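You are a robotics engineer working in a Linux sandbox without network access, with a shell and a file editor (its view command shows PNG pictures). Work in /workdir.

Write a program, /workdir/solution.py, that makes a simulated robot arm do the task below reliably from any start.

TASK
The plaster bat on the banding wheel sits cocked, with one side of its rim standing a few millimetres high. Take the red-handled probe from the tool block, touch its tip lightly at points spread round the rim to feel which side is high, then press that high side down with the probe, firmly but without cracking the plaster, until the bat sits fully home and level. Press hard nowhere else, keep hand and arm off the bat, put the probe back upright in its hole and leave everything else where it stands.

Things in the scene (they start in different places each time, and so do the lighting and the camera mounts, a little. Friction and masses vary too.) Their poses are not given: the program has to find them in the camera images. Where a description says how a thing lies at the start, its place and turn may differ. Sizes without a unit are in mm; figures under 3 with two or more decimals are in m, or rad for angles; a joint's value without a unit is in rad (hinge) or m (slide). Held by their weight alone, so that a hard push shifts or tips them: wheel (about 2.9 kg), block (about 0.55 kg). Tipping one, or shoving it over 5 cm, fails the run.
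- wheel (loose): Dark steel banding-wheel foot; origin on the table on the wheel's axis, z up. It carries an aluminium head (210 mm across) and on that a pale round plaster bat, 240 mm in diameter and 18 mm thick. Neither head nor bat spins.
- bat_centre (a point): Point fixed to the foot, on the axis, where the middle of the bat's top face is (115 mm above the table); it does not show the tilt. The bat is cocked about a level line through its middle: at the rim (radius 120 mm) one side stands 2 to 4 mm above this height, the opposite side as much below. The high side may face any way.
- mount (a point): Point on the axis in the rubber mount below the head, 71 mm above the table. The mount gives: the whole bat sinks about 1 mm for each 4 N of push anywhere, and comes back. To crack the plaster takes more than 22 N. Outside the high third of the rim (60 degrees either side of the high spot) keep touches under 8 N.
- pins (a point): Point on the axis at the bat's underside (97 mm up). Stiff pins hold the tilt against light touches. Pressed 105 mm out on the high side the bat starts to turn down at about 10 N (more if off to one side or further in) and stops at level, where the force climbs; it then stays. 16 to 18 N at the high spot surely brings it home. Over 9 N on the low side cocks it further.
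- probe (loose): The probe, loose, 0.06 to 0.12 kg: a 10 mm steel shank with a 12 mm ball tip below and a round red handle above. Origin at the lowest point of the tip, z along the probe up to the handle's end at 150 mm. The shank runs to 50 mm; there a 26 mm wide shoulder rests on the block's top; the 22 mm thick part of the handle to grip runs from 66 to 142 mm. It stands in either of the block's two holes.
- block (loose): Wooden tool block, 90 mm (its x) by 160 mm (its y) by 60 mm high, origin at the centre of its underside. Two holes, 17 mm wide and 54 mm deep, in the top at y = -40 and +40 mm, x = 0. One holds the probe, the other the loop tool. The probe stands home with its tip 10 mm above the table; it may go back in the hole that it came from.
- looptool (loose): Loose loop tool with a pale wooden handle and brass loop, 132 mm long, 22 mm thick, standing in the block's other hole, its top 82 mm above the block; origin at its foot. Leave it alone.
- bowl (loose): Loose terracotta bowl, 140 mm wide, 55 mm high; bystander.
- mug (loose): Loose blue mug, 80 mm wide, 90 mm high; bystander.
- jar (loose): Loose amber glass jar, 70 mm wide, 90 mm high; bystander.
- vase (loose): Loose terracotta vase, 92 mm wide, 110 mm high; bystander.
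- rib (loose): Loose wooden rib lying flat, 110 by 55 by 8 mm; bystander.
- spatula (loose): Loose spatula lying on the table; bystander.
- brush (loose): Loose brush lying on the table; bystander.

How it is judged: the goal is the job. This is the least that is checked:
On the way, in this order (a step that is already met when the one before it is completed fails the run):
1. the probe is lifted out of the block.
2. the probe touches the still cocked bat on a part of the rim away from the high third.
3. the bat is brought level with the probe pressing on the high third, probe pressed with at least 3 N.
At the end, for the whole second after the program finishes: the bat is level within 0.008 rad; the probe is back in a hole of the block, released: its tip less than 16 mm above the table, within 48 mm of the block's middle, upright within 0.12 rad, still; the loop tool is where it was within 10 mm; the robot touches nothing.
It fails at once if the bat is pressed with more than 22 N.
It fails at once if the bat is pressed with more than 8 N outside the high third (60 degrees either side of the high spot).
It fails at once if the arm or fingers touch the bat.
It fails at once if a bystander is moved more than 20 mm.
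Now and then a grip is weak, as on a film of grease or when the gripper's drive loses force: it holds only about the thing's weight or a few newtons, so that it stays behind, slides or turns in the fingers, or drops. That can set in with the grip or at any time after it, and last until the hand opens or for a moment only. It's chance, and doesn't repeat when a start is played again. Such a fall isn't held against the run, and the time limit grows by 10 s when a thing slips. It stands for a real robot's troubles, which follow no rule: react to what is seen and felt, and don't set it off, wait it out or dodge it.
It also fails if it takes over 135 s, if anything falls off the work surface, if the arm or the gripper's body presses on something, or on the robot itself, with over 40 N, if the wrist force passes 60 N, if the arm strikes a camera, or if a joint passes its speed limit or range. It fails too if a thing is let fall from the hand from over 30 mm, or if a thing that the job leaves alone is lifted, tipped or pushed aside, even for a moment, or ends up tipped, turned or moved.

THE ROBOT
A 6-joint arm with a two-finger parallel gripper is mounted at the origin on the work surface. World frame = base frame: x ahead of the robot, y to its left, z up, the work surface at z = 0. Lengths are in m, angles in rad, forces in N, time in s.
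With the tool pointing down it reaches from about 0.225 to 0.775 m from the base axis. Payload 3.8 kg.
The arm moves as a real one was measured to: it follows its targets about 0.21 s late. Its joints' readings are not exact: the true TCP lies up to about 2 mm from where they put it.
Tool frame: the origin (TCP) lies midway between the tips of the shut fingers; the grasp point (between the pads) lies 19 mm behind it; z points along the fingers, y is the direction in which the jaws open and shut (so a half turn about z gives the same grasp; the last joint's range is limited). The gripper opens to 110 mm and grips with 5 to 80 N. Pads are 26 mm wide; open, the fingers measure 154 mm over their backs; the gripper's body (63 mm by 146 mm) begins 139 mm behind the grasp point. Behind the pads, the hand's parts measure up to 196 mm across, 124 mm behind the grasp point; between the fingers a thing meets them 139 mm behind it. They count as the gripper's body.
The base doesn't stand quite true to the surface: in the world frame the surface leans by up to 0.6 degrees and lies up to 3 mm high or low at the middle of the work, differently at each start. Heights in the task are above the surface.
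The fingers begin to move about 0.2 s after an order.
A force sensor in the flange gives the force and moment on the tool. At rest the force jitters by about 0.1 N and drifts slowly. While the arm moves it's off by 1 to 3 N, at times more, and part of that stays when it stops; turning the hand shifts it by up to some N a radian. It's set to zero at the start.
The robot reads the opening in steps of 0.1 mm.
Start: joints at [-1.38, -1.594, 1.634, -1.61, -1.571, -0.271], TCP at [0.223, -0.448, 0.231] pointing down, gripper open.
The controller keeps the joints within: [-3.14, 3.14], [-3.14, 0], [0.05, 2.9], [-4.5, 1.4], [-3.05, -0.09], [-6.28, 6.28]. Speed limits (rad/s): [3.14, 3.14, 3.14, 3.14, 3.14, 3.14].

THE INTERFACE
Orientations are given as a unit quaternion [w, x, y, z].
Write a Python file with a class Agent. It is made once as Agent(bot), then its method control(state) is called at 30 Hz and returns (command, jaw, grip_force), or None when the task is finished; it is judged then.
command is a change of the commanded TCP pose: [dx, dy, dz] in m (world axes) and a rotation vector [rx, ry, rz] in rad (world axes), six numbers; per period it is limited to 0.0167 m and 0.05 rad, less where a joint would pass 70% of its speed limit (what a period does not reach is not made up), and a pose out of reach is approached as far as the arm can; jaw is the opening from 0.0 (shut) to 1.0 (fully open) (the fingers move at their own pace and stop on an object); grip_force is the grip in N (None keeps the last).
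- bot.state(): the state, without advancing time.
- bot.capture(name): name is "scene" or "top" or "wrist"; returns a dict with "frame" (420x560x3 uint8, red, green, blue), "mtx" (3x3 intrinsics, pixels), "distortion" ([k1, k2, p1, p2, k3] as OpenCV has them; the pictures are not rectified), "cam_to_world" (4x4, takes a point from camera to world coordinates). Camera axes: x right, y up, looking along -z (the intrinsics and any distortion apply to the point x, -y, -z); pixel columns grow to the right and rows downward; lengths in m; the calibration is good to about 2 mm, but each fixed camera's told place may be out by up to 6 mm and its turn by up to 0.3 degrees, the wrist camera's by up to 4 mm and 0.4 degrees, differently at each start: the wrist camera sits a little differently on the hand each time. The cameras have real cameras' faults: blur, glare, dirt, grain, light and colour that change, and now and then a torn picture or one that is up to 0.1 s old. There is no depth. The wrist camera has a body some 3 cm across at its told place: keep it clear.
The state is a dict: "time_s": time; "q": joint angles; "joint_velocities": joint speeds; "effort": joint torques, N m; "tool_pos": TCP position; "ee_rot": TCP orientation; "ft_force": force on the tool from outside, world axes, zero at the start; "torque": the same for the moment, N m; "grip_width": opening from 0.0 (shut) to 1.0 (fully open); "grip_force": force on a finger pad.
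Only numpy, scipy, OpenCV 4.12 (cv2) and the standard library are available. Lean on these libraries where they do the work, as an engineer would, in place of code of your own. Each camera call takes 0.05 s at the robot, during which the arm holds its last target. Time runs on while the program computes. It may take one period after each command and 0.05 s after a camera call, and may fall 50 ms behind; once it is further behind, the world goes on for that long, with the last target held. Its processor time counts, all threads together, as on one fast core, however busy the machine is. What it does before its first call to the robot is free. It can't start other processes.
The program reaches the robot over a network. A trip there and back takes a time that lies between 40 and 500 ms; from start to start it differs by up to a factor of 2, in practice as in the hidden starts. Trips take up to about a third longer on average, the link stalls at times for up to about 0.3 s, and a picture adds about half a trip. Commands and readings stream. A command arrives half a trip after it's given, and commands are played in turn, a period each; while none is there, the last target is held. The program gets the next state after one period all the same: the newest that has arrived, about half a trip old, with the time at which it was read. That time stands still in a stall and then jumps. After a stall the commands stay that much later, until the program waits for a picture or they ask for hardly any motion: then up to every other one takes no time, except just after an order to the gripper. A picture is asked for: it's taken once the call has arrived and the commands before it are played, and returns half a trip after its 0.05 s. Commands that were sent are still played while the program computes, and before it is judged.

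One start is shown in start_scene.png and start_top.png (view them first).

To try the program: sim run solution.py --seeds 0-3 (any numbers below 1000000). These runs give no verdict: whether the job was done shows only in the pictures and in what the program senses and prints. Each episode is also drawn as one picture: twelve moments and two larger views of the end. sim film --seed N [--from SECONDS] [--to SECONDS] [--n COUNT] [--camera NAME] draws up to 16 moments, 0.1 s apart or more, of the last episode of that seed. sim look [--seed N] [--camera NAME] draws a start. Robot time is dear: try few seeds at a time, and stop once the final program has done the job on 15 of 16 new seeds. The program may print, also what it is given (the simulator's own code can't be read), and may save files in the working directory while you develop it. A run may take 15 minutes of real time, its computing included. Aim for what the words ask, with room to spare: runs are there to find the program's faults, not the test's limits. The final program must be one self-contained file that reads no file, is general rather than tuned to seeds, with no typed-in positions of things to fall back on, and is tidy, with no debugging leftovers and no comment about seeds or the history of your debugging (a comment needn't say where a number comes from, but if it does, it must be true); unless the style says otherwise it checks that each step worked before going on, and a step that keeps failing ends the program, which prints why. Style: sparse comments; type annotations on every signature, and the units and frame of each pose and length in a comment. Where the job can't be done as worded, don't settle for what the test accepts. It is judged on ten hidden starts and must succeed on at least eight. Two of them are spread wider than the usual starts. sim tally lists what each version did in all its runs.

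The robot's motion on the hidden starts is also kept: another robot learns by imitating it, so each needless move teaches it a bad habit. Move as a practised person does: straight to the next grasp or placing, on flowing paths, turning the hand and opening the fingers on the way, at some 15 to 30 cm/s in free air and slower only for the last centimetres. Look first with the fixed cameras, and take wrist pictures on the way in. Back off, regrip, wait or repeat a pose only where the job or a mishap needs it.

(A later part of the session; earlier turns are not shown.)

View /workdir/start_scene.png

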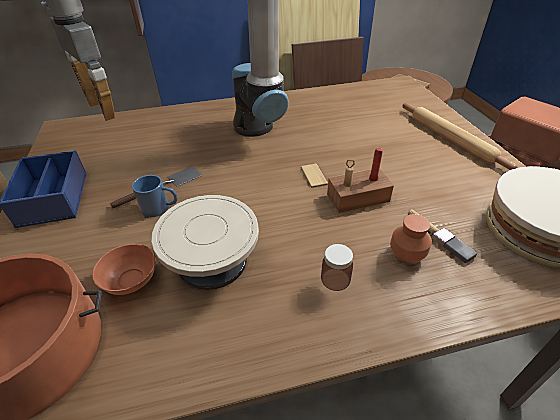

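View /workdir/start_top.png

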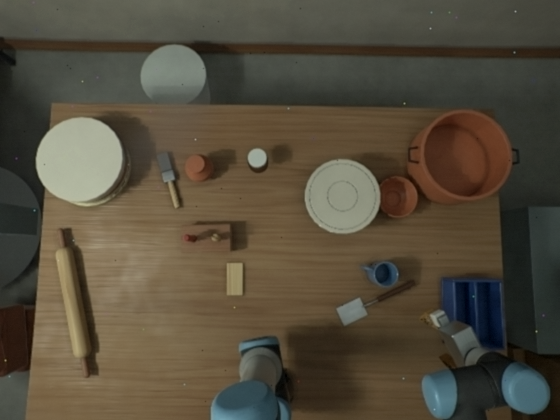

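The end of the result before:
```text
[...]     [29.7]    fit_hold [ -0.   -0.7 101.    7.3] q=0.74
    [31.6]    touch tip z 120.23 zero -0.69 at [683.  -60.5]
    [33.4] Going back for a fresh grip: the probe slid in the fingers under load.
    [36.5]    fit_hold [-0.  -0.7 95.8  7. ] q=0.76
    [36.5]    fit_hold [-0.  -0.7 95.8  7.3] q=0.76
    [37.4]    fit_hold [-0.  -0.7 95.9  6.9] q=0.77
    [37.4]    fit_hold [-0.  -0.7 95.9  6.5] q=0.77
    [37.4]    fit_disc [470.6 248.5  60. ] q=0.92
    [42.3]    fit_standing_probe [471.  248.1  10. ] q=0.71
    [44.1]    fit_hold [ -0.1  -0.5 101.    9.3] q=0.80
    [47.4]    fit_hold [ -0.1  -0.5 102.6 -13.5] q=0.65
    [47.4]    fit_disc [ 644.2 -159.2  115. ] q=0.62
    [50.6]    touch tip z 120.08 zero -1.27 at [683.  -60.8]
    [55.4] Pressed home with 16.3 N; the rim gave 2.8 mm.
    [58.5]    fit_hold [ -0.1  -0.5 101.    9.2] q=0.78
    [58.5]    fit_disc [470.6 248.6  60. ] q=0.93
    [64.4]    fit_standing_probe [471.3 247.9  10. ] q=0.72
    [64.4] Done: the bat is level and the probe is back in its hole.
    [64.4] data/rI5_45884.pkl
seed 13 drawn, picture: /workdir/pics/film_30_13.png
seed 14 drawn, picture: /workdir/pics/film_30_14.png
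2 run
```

```bash
cd /workdir; cat > tear.py <<'E'
import pickle,glob,cv2,numpy as np
R=[]
for f in glob.glob('data/r*.pkl'):
    log,shots=pickle.load(open(f,'rb'))
    for k,(n,c,st) in enumerate(shots):
        g=cv2.blur(c['frame'].astype(np.float32).mean(2),(5,1)); d=np.abs(np.diff(g,axis=0)).mean(1)[:345]
        r=d[2:-2]/np.maximum(np.maximum(d[:-4],d[4:]),0.5); R.append((r.max(),r.argmax()+2,f,k,n,c['frame']))
R.sort(key=lambda r:-r[0]); print(len(R)); 
for r in R[:8]: print(r[:5])
cv2.imwrite('pics/a2.png',np.hstack([r[5][:,:,::-1] for r in R[:3]]))
E
python3 tear.py; cat solution.py
```

View /workdir/pics/a2.png

```text
209
(np.float32(4.6574764), np.int64(105), 'data/rA_45136.pkl', 0, 'top')
(np.float32(4.6574764), np.int64(105), 'data/rB_45136.pkl', 0, 'top')
(np.float32(4.4680223), np.int64(307), 'data/rI4_43555.pkl', 4, 'wrist')
(np.float32(4.1350155), np.int64(311), 'data/rI5_47546.pkl', 13, 'wrist')
(np.float32(4.090153), np.int64(309), 'data/rI4_44478.pkl', 9, 'wrist')
(np.float32(3.9513986), np.int64(310), 'data/rI4_43555.pkl', 9, 'wrist')
(np.float32(3.719224), np.int64(308), 'data/rI3_47006.pkl', 24, 'wrist')
(np.float32(3.717407), np.int64(324), 'data/rA_44278.pkl', 3, 'wrist')
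"""Feel which side of a cocked plaster bat is high, press it level, put the probe back.

Lengths are in m, angles in rad, forces in N and times in s. Positions, directions
and turns are in the world frame unless a comment says tool frame. Heights are
above the table, whose own lean and level are left to the margins and to touch.
"""
from __future__ import annotations

import copy
from collections.abc import Callable, Generator, Sequence
from typing import Any, NamedTuple

import cv2
import numpy as np
from scipy import ndimage, optimize
from scipy.spatial.transform import Rotation

Array = np.ndarray
Steps = Generator[None, None, Any]  # yields once per control period

PERIOD = 1 / 30
UP = np.array([0.0, 0.0, 1.0])

# Heights above the table and radii, m.
BAT_HEIGHT = 0.115
BAT_RADIUS = 0.120
TOUCH_RADIUS = 0.106
BLOCK_HEIGHT = 0.060
HOLE_RADIUS = 0.0085
HOLE_SPACING = 0.080
HOME_HEIGHT = 0.010  # probe tip when standing in its hole
CARRY_HEIGHT = 0.172  # probe tip in transit, clear of the loop tool
HOVER_HEIGHT = 0.190  # TCP, clear of the standing probe

# Along the probe from its tip, m.
SHOULDER = 0.050
GRIP_AT = 0.101
PROBE_LENGTH = 0.150

# The hand, m.
GRASP_POINT = np.array([0.0, 0.0, -0.019])  # tool frame
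PAD_HALF_WIDTH = 0.013
RIB_OFFSET = 0.001  # tool y from the middle between the fingers' ribs, as seen, to the jaws' middle
FULL_OPENING = 0.110
CLEAR_OPENING = 0.048  # passes the handle and stays off the loop tool
HELD_OPENING = (0.012, 0.026)  # range of readings with the handle between the pads
REACH = 0.805  # from the base axis, with the tip on the bat

# Forces, N.
FIRM_GRIP = 60.0
LIGHT_GRIP = 12.0  # lets the probe slide rather than jam if it misses its hole
TOUCH_FORCE = 2.8
PRESS_FORCE = 16.3
PRESS_LIMIT = 18.5
STIFFNESS = 2700.0  # N/m, of mount, pads and arm together, as felt at the TCP

# Speeds, m/s and rad/s.
TRAVEL = 0.27
NEAR = 0.15
TURN = 0.9

# A fallen probe is taken with the hand leaning, and stood up by leaning the other way.
PICK_LEANS = np.radians([35, 20])  # in order of preference
PICK_AT = 0.115  # m along the probe
LYING_HEIGHT = 0.012  # m from the surface to the axis of the lying probe
LYING_QUALITY = 0.55  # least score of a fit that is believed
LYING_SLOPE = 0.02  # rad; the wide shoulder lifts the tip end
# Corners of the hand's cross sections at the clear opening: x, y, z in the tool frame, m.
HAND_SECTIONS = np.array([[0.013, 0.027, 0.0], [0.013, 0.046, -0.05], [0.013, 0.056, -0.08],
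                          [0.013, 0.061, -0.11], [0.020, 0.068, -0.14], [0.032, 0.073, -0.158]])


class Slipped(Exception):
    """The probe has moved in the fingers."""


class Lost(Exception):
    """The probe is neither in the fingers nor where it was expected."""


class Failed(Exception):
    """A step keeps failing."""


def unit(vectors: Array) -> Array:
    return vectors / np.linalg.norm(vectors, axis=-1, keepdims=True)


def heading(angle: float | Array) -> Array:
    """Level unit vectors at the given angles from world x."""
    return np.stack([np.cos(angle), np.sin(angle), np.zeros_like(angle)], axis=-1)


def at_height(point: Array, height: float) -> Array:
    return np.array([point[0], point[1], height])


def maximise(score: Callable[[Array], Array], guess: Sequence[float],
             span: Sequence[float]) -> tuple[Array, float]:
    """Best parameters within guess +- span, and their score; score takes one set per row."""
    centre, half = np.asarray(guess, float), np.asarray(span, float)
    free = np.flatnonzero(half)

    def expand(scaled: Array) -> Array:
        params = np.tile(centre, (len(scaled), 1))
        params[:, free] += scaled * half[free]
        return params

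    result = optimize.differential_evolution(
        lambda scaled: -score(expand(scaled.T)), [(-1, 1)] * len(free), x0=np.zeros(len(free)),
        popsize=140 // len(free), maxiter=40, tol=1e-3, vectorized=True, updating="deferred",
        polish=False, rng=0)
    return expand(result.x[None])[0], -result.fun


class View:
    """One picture with its calibration. Points are in the world frame, m."""

    def __init__(self, shot: dict[str, Any]) -> None:
        rgb = cv2.medianBlur(shot["frame"], 3).astype(np.float32)
        red, green, blue = cv2.split(cv2.GaussianBlur(rgb, (0, 0), 1.0))
        # Crimson stands out from wood and terracotta in having as much blue as green.
        self.redness = np.minimum(red + blue - 2 * green, 1.5 * (red - green)) / (red + 60)
        self.paleness = np.log(np.minimum(np.minimum(red, green), blue) + 20)
        self.brightness = np.log((red + green + blue) / 3 + 20)
        self.warmth = (red - blue) / (red + 60)
        self.mtx = np.asarray(shot["mtx"], float)
        self.distortion = np.asarray(shot["distortion"], float)
        cam_to_world = np.asarray(shot["cam_to_world"], float)
        self.axes = cam_to_world[:3, :3] * [1, -1, -1]  # OpenCV camera axes in the world
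        self.eye = cam_to_world[:3, 3]

    def from_pose(self, axes: Array, eye: Array) -> View:
        """The same picture with the camera's pose given in another frame."""
        view = copy.copy(self)
        view.axes, view.eye = axes, eye
        return view

    def project(self, points: Array) -> Array:
        """Pixels of world points; cv2.projectPoints is too slow for whole grids."""
        local = (points - self.eye) @ self.axes
        xy = local[..., :2] / np.maximum(local[..., 2:], 1e-3)
        k1, k2, _, _, k3 = self.distortion
        r2 = (xy ** 2).sum(axis=-1, keepdims=True)
        return xy * (1 + r2 * (k1 + r2 * (k2 + r2 * k3))) * np.diag(self.mtx)[:2] + self.mtx[:2, 2]

    def sample(self, image: Array, points: Array) -> Array:
        return pick(image, self.project(points))

    def on_level(self, pixel: Array, height: float) -> Array:
        """World point at the given height that a pixel shows."""
        xy = cv2.undistortPoints(pixel.reshape(1, 1, 2), self.mtx, self.distortion).ravel()
        ray = self.axes @ np.append(xy, 1.0)
        return self.eye + ray * (height - self.eye[2]) / ray[2]

    def thin_red(self, width_px: int) -> Array:
        """Redness of things narrower than width_px, above that of their surroundings."""
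        red = np.maximum(self.redness, -0.05)
        ground = cv2.morphologyEx(red, cv2.MORPH_OPEN, np.ones((width_px, width_px), np.uint8))
        return np.maximum(red - cv2.blur(ground, (5, 5)) - 0.03, 0)


def pick(image: Array, pixels: Array) -> Array:
    """Interpolated image values at pixels of shape (rows, columns, 2)."""
    return cv2.remap(image, pixels.astype(np.float32), None, cv2.INTER_LINEAR,
                     borderMode=cv2.BORDER_REPLICATE)


def table_grid(height: float, step: float) -> Array:
    """World points covering the arm's reach at one height."""
    x, y = np.meshgrid(np.arange(0.1, 0.9, step), np.arange(-0.7, 0.7, step), indexing="ij")
    return np.stack([x, y, np.full_like(x, height)], axis=-1)


def joint_peak(maps: Sequence[Array], grid: Array) -> tuple[Array, float]:
    """Grid point where two cameras' score maps agree best, allowing for their miscalibration."""
    first, second = (ndimage.maximum_filter(np.maximum(m, 0), 3) for m in maps)
    joint = ndimage.gaussian_filter(np.sqrt(first * second), 0.7)
    index = np.unravel_index(joint.argmax(), joint.shape)
    return grid[index], float(joint[index])


def spot_bat(views: Sequence[View]) -> tuple[Array, float]:
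    """Centre of the pale disc of the bat's size, and a score up to 0.3."""
    step, margin = 0.005, 28
    grid = table_grid(BAT_HEIGHT, step)
    rows, columns = grid.shape[:2]
    rays = heading(np.arange(16) * np.pi / 8)[:, :2] / step
    maps = []
    for view in views:
        plan = np.pad(view.sample(view.paleness, grid), margin, mode="edge")
        inside, outside = (
            np.array([plan[i:i + rows, j:j + columns]
                      for i, j in np.rint(rays * radius).astype(int) + margin])
            for radius in (BAT_RADIUS - 0.012, BAT_RADIUS + 0.012))
        maps.append(np.clip(inside - outside, -0.3, 0.3).mean(axis=0))
    return joint_peak(maps, grid)


def spot_standing_probe(views: Sequence[View]) -> tuple[Array, float]:
    """Tip of the thin upright red thing, and its score."""
    grid = table_grid(HOME_HEIGHT, 0.004)
    maps = []
    for view in views:
        red = view.thin_red(13)
        levels = [view.sample(red, grid + along * UP) for along in (0.07, 0.09, 0.115, 0.14)]
        maps.append(np.prod(np.array(levels) + 0.01, axis=0) ** 0.25)
    return joint_peak(maps, grid)


def fit_disc(view: View, image: Array, centre: Array, radius: float,
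             span: float) -> tuple[Array, float]:
    """Centre of a level disc that is higher in image than its surroundings, and a score up to 1."""
    rays = heading(np.linspace(0, 2 * np.pi, 48, endpoint=False))

    def score(params: Array) -> Array:
        middle, size = params[:, None, :3], params[:, 3, None, None]
        steps = [view.sample(image, middle + (size - gap) * rays)
                 - view.sample(image, middle + (size + gap) * rays) for gap in (0.0015, 0.004)]
        return np.tanh(np.array(steps) / 0.4).mean(axis=(0, 2))

    params, quality = maximise(score, [*centre, radius], [span, span, 0, 0.04 * radius])
    return params[:3], quality


def handle_outline() -> Array:
    """Closed outline of the handle: along the probe, to the side, and towards the end as seen, m."""
    arc = np.linspace(0, np.pi, 15)
    cos, sin = np.cos(arc), np.sin(arc)
    radius = 0.011 - 0.0027 * sin
    top = np.column_stack([PROBE_LENGTH - 0.008 * (1 - sin), radius * cos, radius * sin])
    side = np.column_stack([np.linspace(0.132, 0.068, 8), np.full(8, -0.011), np.zeros(8)])
    shoulder = np.column_stack([np.full(15, SHOULDER), -0.013 * cos, -0.013 * sin])
    return np.vstack([top, side, shoulder, side[::-1] * [1, -1, 1]])


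OUTLINE = handle_outline()
OUTLINE_ENDS = np.abs(OUTLINE[:, 2]) > 0.0065  # the parts that the fingers do not hide


def handle_score(view: View, tips: Array, axes: Array, side_weight: float = 1.0) -> Array:
    """Red contrast across the handle's outline, one per pose; axes point from tip to handle."""
    sight = tips + GRIP_AT * axes - view.eye
    side = unit(np.cross(axes, sight))
    front = np.cross(side, axes) * -np.sign((axes * sight).sum(axis=-1, keepdims=True))
    pixels = view.project(tips[:, None] + OUTLINE @ np.stack([axes, side, front], axis=1))
    tangent = np.roll(pixels, -1, axis=1) - np.roll(pixels, 1, axis=1)
    normal = unit(tangent[..., ::-1] * [1, -1] + 1e-9)
    outward = ((pixels - pixels.mean(axis=1, keepdims=True)) * normal).sum(axis=(1, 2))
    normal *= np.sign(outward)[:, None, None]
    scale = view.mtx[0, 0] / np.linalg.norm(sight, axis=-1)[:, None, None]
    steps = [pick(view.redness, pixels - gap * normal) - pick(view.redness, pixels + gap * normal)
             for gap in (1.5, 0.002 * scale, 0.005 * scale)]
    contrast = np.tanh(np.array(steps) / 0.12).mean(axis=0)
    return np.average(contrast, axis=1, weights=np.where(OUTLINE_ENDS, 1.0, side_weight))


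def shank_score(view: View, tips: Array, axes: Array) -> Array:
    """Contrast across the outline of the steel shank and its ball, seen from the side, one per pose."""
    side = unit(np.cross(axes, tips - view.eye))[:, None]
    arc = np.linspace(-np.pi / 2, np.pi / 2, 9)[:, None]
    along = np.linspace(0.016, 0.044, 3).repeat(2)[:, None]
    sign = np.tile([-1, 1], 3)[:, None]
    normals = np.concatenate([np.sin(arc) * side - np.cos(arc) * axes[:, None], sign * side], axis=1)
    centres = tips[:, None] + np.vstack([np.full((9, 1), 0.006), along]) * axes[:, None]
    radii = np.vstack([np.full((9, 1), 0.006), np.full((6, 1), 0.005)])
    inside, outside = (centres + (radii + gap) * normals for gap in (-0.0015, 0.0015))
    steps = [view.sample(image, inside) - view.sample(image, outside)
             for image in (view.warmth, view.brightness)]
    return np.tanh(np.hypot(*steps) / 0.25).mean(axis=1)


def fit_standing_probe(view: View, tip: Array, span: float) -> tuple[Array, float]:
    return maximise(lambda tips: handle_score(view, tips, np.tile(UP, (len(tips), 1))),
                    tip, [span, span, 0])


class Lying(NamedTuple):
    """A probe lying on the table or the bat."""

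    middle: Array  # world, m: the middle of the handle
    yaw: float  # rad from world x to the direction from tip to handle
    quality: float


def fit_lying_probe(view: View, middle: Array) -> Lying:
    def score(params: Array) -> Array:
        axes = heading(params[:, 3])
        tips = params[:, :3] - GRIP_AT * axes
        # The handle looks alike from both ends; the shank tells them apart.
        return handle_score(view, tips, axes) + 0.25 * shank_score(view, tips, axes)

    rough, _ = maximise(score, [*middle, np.pi / 2], [0.03, 0.03, 0, np.pi / 2])
    params, quality = max((maximise(score, rough + [0, 0, 0, flip], [0.008, 0.008, 0, 0.2])
                           for flip in (0, np.pi)), key=lambda fit: fit[1])
    return Lying(params[:3], params[3], quality)


def spot_lying_probe(view: View, bat: Array, width_px: int) -> Lying:
    """Best fit among the reddest thin things in the picture."""
    red = cv2.GaussianBlur(view.thin_red(width_px), (0, 0), width_px / 4)
    fits = [Lying(bat, 0.0, 0.0)]
    for _ in range(3):
        pixel = cv2.minMaxLoc(red)[3]
        cv2.circle(red, pixel, 2 * width_px, 0, -1)
        middle = view.on_level(np.array(pixel, float), BAT_HEIGHT + LYING_HEIGHT)
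        if np.linalg.norm((middle - bat)[:2]) > BAT_RADIUS:
            middle = view.on_level(np.array(pixel, float), LYING_HEIGHT)
        if 0.2 < np.linalg.norm(middle[:2]) < REACH:
            fits.append(fit_lying_probe(view, middle))
    return max(fits, key=lambda fit: fit.quality)


class Hold(NamedTuple):
    """How the probe sits between the pads, in the tool frame."""

    across: float  # m from the grasp point to the probe's axis, in the pads' plane
    side: float  # m along tool y; takes up the wrist camera's mounting error
    along: float  # m from the probe's tip to the grasp point
    pitch: float  # rad about tool y, from tool z to the tip's direction

    @property
    def leaning(self) -> bool:
        """Whether the hand must lean far over to hold the probe upright."""
        return abs(self.pitch) > 0.6


def held_pose(holds: Array) -> tuple[Array, Array]:
< truncated lines 338-654 >
...robe moved during the touches")

    def rim_point(self, angle: float, height: float) -> Array:
        point = self.bat + TOUCH_RADIUS * heading(angle)
        return at_height(point * min(1, REACH / np.linalg.norm(point[:2])), height)

    def true_bat(self) -> Steps:
        """Carry the probe to the bat, find the high side and press it home."""
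        arm = self.arm
        towards_block = float(np.arctan2(*(self.hole - self.bat)[1::-1]))
        first = towards_block if self.high_side is None else self.high_side
        yield from arm.glide((self.tip_pose(at_height(self.hole, BLOCK_HEIGHT + 0.01)), NEAR),
                             (self.tip_pose(at_height(self.hole, CARRY_HEIGHT)), TRAVEL),
                             (self.tip_pose(self.rim_point(towards_block, CARRY_HEIGHT)), TRAVEL))
        view, moved = yield from self.see_hold()
        centre, quality = fit_disc(view, view.paleness, self.bat, BAT_RADIUS, 0.025)
        if quality > 0.25:
            self.bat = centre
        if moved:
            raise Slipped("the probe moved while it was carried")
        self.unloaded = arm.lift
        # The table may lean between block and wheel, and the rim stands up to 4 mm high.
        highest = BAT_HEIGHT + 0.0105 * np.linalg.norm(self.rim_point(first, 0) - self.hole) + 0.002
        yield from arm.glide((self.tip_pose(self.rim_point(first, highest + 0.015)), NEAR),
                             (self.tip_pose(self.rim_point(first, highest + 0.001)), 0.06))
        for _ in range(2):
            if self.high_side is None:
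                contact = yield from self.feel_rim(first, highest)
            else:
                contact = yield from self.touch(0.024)
            self.level = yield from self.press(contact)
            if self.level:
                return
            print("The bat did not settle; feeling the rim again.")
            first, self.high_side = self.high_side, None
            yield from arm.glide((arm.raised(0.016), 0.04))
        raise Failed("the bat does not go home")

    def hop(self, angle: float, tcp_height: float) -> Steps:
        """Lift the tip off the bat and take it to another point of the rim."""
        target = self.tip_pose(self.rim_point(angle, self.tip_height(tcp_height)))
        yield from self.arm.glide((self.arm.raised(0.007), 0.035), (target, NEAR))

    def feel_rim(self, first: float, highest: float) -> Steps:
        """Touch four points a quarter turn apart, then the high spot; returns the TCP height there."""
        arm = self.arm
        angles = first + np.arange(4) * np.pi / 2
        ceiling = self.tip_pose(highest * UP)[2]
        chord_rise = 0.0062  # most that neighbouring points differ in height
        heights = [(yield from self.touch(0.024))]  # of the TCP
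        for angle in angles[1:]:
            # Each approach starts just above the highest that the earlier touches allow.
            if len(heights) == 3:
                top = heights[0] + heights[2] - heights[1] + 0.0015
            else:
                used = heights[-1] - heights[0]
                top = heights[-1] + np.sqrt(max(chord_rise ** 2 - used ** 2, 0.002 ** 2))
            yield from self.hop(angle, min(top, ceiling) + 0.001)
            heights.append((yield from self.touch(0.017)))
        rays = heading(angles)[:, :2]
        slope = heights @ rays / 2
        middle, rise = np.mean(heights), np.linalg.norm(slope)
        twist = heights @ np.array([1, -1, 1, -1])
        print(f"Rim felt: {1e3 * rise:.1f} mm high towards {np.degrees(np.arctan2(*slope[::-1])):.0f} "
              f"degrees, {1e3 * twist:.1f} mm out of plane.")
        if abs(twist) > 0.0016:
            raise Slipped("the four touches do not lie in a plane")
        high_side = float(np.arctan2(slope[1], slope[0]))
        yield from self.hop(high_side, middle + rise + 0.003)
        yield from self.check_hold()
        contact = yield from self.touch(0.010)
        if abs(contact - middle - rise) > 0.0015:
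            raise Slipped("the high spot is not at the height that the touches foretold")
        self.high_side = high_side
        return contact

    def touch(self, depth: float) -> Steps:
        """Lower the tip until it bears lightly; returns the TCP height at first contact.

        Readings come late, so the target never leads the last known free height by
        more than the mount can take as a light touch.
        """
        arm = self.arm
        start = arm.pose[2]
        heights, forces = np.empty(0), np.empty(0)
        deadline = arm.state["time_s"] + 20
        while arm.state["time_s"] < deadline and arm.pose[2] > start - depth:
            if not len(heights) and np.linalg.norm(arm.pos - arm.pose[:3]) > 0.0015:
                yield from arm.sink(0.003, start - 0.001)
                continue
            height = arm.pos[2]
            heights, forces = np.append(heights, height), np.append(forces, arm.lift)
            # The sensor wanders, so its zero is taken from the stretch just passed.
            passed = forces[(heights > height + 0.0013) & (heights < height + 0.003)]
            zero = min(np.median(passed if len(passed) > 3 else forces[:10]), self.unloaded + 2)
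            load = forces[-2:].mean() - zero
            if load > TOUCH_FORCE and len(forces) > 7:
                # A zero that has risen may be the probe sliding up through a weak grip.
                if zero - np.median(forces[:30]) > 1.5:
                    yield from self.check_hold()
                self.unloaded = zero
                bearing = (forces - zero > 1) & (heights < height + 0.001)
                return float(np.mean(heights[bearing] + (forces[bearing] - zero) / STIFFNESS))
            yield from arm.sink(0.004, height - 0.0016 * np.clip(1.4 - load / 1.8, 0.3, 1))
        raise Slipped("the tip met no firm resistance")

    def press(self, contact: float) -> Steps:
        """Press on from TCP height contact; returns whether the bat yielded and came to its stop."""
        arm = self.arm
        pressed_before = self.may_be_level
        depths, loads = np.empty(0), np.empty(0)
        deadline = arm.state["time_s"] + 20
        while arm.state["time_s"] < deadline:
            depths = np.append(depths, contact - arm.pos[2])
            loads = np.append(loads, arm.lift - self.unloaded)
            load = loads[-3:].mean()
            give = depths[-3:].mean() - load / STIFFNESS
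            if give > (0.0015 if load < 6 else 0.008) or load < loads.max() - 3.5:
                raise Slipped("the probe slid in the fingers under load")
            self.may_be_level |= load > 9
            if load > PRESS_FORCE:
                last = depths > depths[-1] - 0.001
                stopped = np.polyfit(depths[last], loads[last], 1)[0] > 0.5 * STIFFNESS
                if stopped and (give > 0.0008 or pressed_before):
                    print(f"Pressed home with {load:.1f} N; the rim gave {1e3 * give:.1f} mm.")
                    return True
                if load > PRESS_LIMIT:
                    break
            # Slow down as the force nears its goal; the arm itself gives under load.
            speed = np.clip(0.00028 * (PRESS_FORCE + 1.5 - load), 0.0005, 0.003)
            yield from arm.sink(speed, arm.pos[2] - 0.002 - max(load, 0) / 12000)
        return False

    def stow(self) -> Steps:
        """Stand the probe in its hole and let go."""
        arm = self.arm
        leaning = self.hold.leaning
        outward = np.arctan2(self.hole[1], self.hole[0]) + np.pi * (self.hold.pitch > 0)
        yaw = self.near_start_yaw(outward) if leaning else arm.start_yaw
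        above = self.tip_pose(at_height(self.hole, CARRY_HEIGHT), yaw)
        clear = max(above[2] - 0.025 - arm.pose[2], 0)
        legs = [(arm.raised(min(clear, 0.012)), 0.04), (arm.raised(clear), NEAR), (above, TRAVEL)]
        if leaning:  # the hole comes into view only lower down
            legs.append((self.tip_pose(at_height(self.hole, BLOCK_HEIGHT + 0.045), yaw), NEAR))
        yield from arm.glide(*legs)
        # The hole's place is least sure along the camera's line of sight, so retries shift that way.
        for shift in (0.0, 0.005, -0.005, 0.010, -0.010):
            view, _ = yield from self.see_hold()
            expected = at_height(self.hole, BLOCK_HEIGHT + self.table * leaning)
            mouth, quality = fit_disc(view, -view.brightness, expected, HOLE_RADIUS, 0.014)
            if quality < 0.4:
                mouth = expected
            if not leaning:
                self.hole = at_height(mouth, HOME_HEIGHT)
            if (yield from self.insert(mouth + shift * heading(yaw), yaw)):
                yield from arm.release()
                return
            print("The tip missed the hole.")
            arm.grip = FIRM_GRIP
            yield from arm.glide((self.tip_pose(mouth + 0.05 * UP, yaw), NEAR))
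        raise Failed("the probe does not go into its hole")

    def insert(self, mouth: Array, yaw: float) -> Steps:
        """Lower the tip through the hole's mouth to home; returns False if it lands on the block."""
        arm = self.arm
        leaning = self.hold.leaning
        doubt = 0.004 if leaning else 0.0  # in the tip's height
        entry = self.tip_pose(mouth, yaw)
        start, inside = entry[2] + 0.004 + doubt, entry[2] - 0.004 - doubt
        seat = entry[2] - BLOCK_HEIGHT + HOME_HEIGHT + 0.001 + doubt
        zero = arm.lift
        yield from arm.glide((entry + [0, 0, 0.035, 0, 0], NEAR),
                             (entry + [0, 0, start - entry[2], 0, 0], 0.08))
        # A leaning hold must not slide, so it keeps its grip and feels for the mouth slowly.
        lead, arm.grip = (0.0025, FIRM_GRIP) if leaning else (0.011, LIGHT_GRIP)
        speed = 0.02
        for _ in range(round(15 / PERIOD)):
            if arm.pose[2] < seat + 1e-6:
                return True
            if arm.pos[2] < inside:
                arm.grip = LIGHT_GRIP
                speed = min(speed + 0.004, 0.06, 0.008 + 4 * (arm.pose[2] - seat))
                yield from arm.sink(speed, seat)
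            elif arm.pos[2] < start and arm.lift - zero > 7:
                return False
            else:
                yield from arm.sink(speed, min(arm.pos[2], start) - lead)
        return False

    def withdraw(self) -> Steps:
        """Lift the open hand clear and check that the probe stands in the block."""
        arm = self.arm
        yield from arm.glide((arm.raised(max(HOVER_HEIGHT - arm.pose[2], 0)), NEAR))
        if np.linalg.norm((arm.pose[:3] - self.hole)[:2]) > 0.05 or abs(arm.pose[4]) > 0.3:
            yield from self.hover_over_hole()
        yield from self.see_standing(0.01)

    def search(self) -> Steps:
        """Find the lost probe; returns how it lies, or None if it stands in its hole."""
        arm = self.arm
        yield from arm.glide((arm.raised(max(HOVER_HEIGHT + 0.04 - arm.pose[2], 0)), NEAR))
        arm.opening = FULL_OPENING
        for attempt in range(3):
            yield from arm.dwell(0.5)
            for camera, width_px in (("wrist", 41), ("scene", 15), ("top", 13)):
                view = arm.capture(camera)
                if camera != "top" and fit_standing_probe(view, self.hole, 0.012)[1] > 0.5:
                    return None
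                lying = spot_lying_probe(view, self.bat, width_px)
                if lying.quality > LYING_QUALITY:
                    return lying
            # The arm or the wheel may hide it: look again from elsewhere.
            lookout = (self.hole, self.bat, self.hole)[attempt]
            yield from arm.glide((np.array([*at_height(lookout, 0.26), arm.start_yaw, 0.0]), TRAVEL))
        raise Failed("the probe is nowhere to be seen")

    def pick_pose(self, lying: Lying, lean: float, clearance: float) -> Array:
        """Leaning hand pose round the lying handle, the fingertips' corner clearance above the surface."""
        yaw = self.near_start_yaw(lying.yaw)
        grasp_point = lying.middle + (PICK_AT - GRIP_AT) * heading(yaw)
        tcp = grasp_point - hand_rotation(yaw, -lean).apply(GRASP_POINT)
        height = lying.middle[2] - LYING_HEIGHT + clearance + PAD_HALF_WIDTH * np.sin(lean)
        return np.array([*at_height(tcp, height), yaw, -lean])

    def pick_lean(self, lying: Lying) -> float:
        """A lean at which the hand can come down on the lying probe and stay off the bat."""
        if lying.middle[2] > BAT_HEIGHT:
            return PICK_LEANS[0]
        outline = np.vstack([HAND_SECTIONS * [x, y, 1] for x in (-1, 1) for y in (-1, 0, 1)])
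        for lean in PICK_LEANS:
            pose = self.pick_pose(lying, lean, 0.0)
            points = pose[:3] + hand_rotation(*pose[3:]).apply(outline)
            low = points[points[:, 2] < BAT_HEIGHT + 0.010]
            if np.linalg.norm((low - self.bat)[:, :2], axis=1).min() > BAT_RADIUS + 0.005:
                return lean
        raise Failed("the probe lies too near the wheel to be taken without touching the bat")

    def pick_up(self, lying: Lying) -> Steps:
        """Grip the fallen probe by its handle."""
        arm = self.arm
        lean = PICK_LEANS[0]
        for _ in range(4):
            yield from arm.glide((self.pick_pose(lying, lean, max(0.17 - lying.middle[2], 0.09)), TRAVEL))
            view = yield from arm.look()
            before, lying = lying, fit_lying_probe(view, lying.middle)
            if lying.quality < LYING_QUALITY:
                raise Lost("it has rolled on")
            if np.linalg.norm(lying.middle - before.middle) < 0.015 and np.cos(lying.yaw - before.yaw) > 0.95:
                break
        lean, clearance = self.pick_lean(lying), 0.008
        zero = arm.lift
        yield from arm.glide((self.pick_pose(lying, lean, 0.13 if lying.middle[2] < BAT_HEIGHT else 0.06), NEAR),
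                             opening=CLEAR_OPENING)
        yield from arm.glide((self.pick_pose(lying, lean, 0.03), NEAR),
                             (self.pick_pose(lying, lean, clearance), 0.05))
        if lying.middle[2] < BAT_HEIGHT:
            yield from self.feel_table(zero, arm.pose[2] - clearance)
            clearance = 0.002
            yield from arm.glide((self.pick_pose(lying, lean, self.table + clearance), 0.03))
        across = clearance + PAD_HALF_WIDTH * np.sin(lean) - GRASP_POINT[2] * np.cos(lean) - LYING_HEIGHT
        self.hold = Hold(across, self.hold.side, PICK_AT, lean - np.pi / 2 - LYING_SLOPE)
        yield from self.grasp(Hold(0.0, 0.002, 0.010, 0.0))

    def feel_table(self, zero: float, expected: float) -> Steps:
        """Lower the fingertips onto the table, expected at that TCP height, and note its level."""
        arm = self.arm
        for _ in range(round(12 / PERIOD)):
            self.table = arm.pos[2] - expected
            if self.table < 0.009 and arm.lift - zero > 4 or self.table < -0.008:
                return
            yield from arm.sink(0.004, arm.pos[2] - 0.0015)
```

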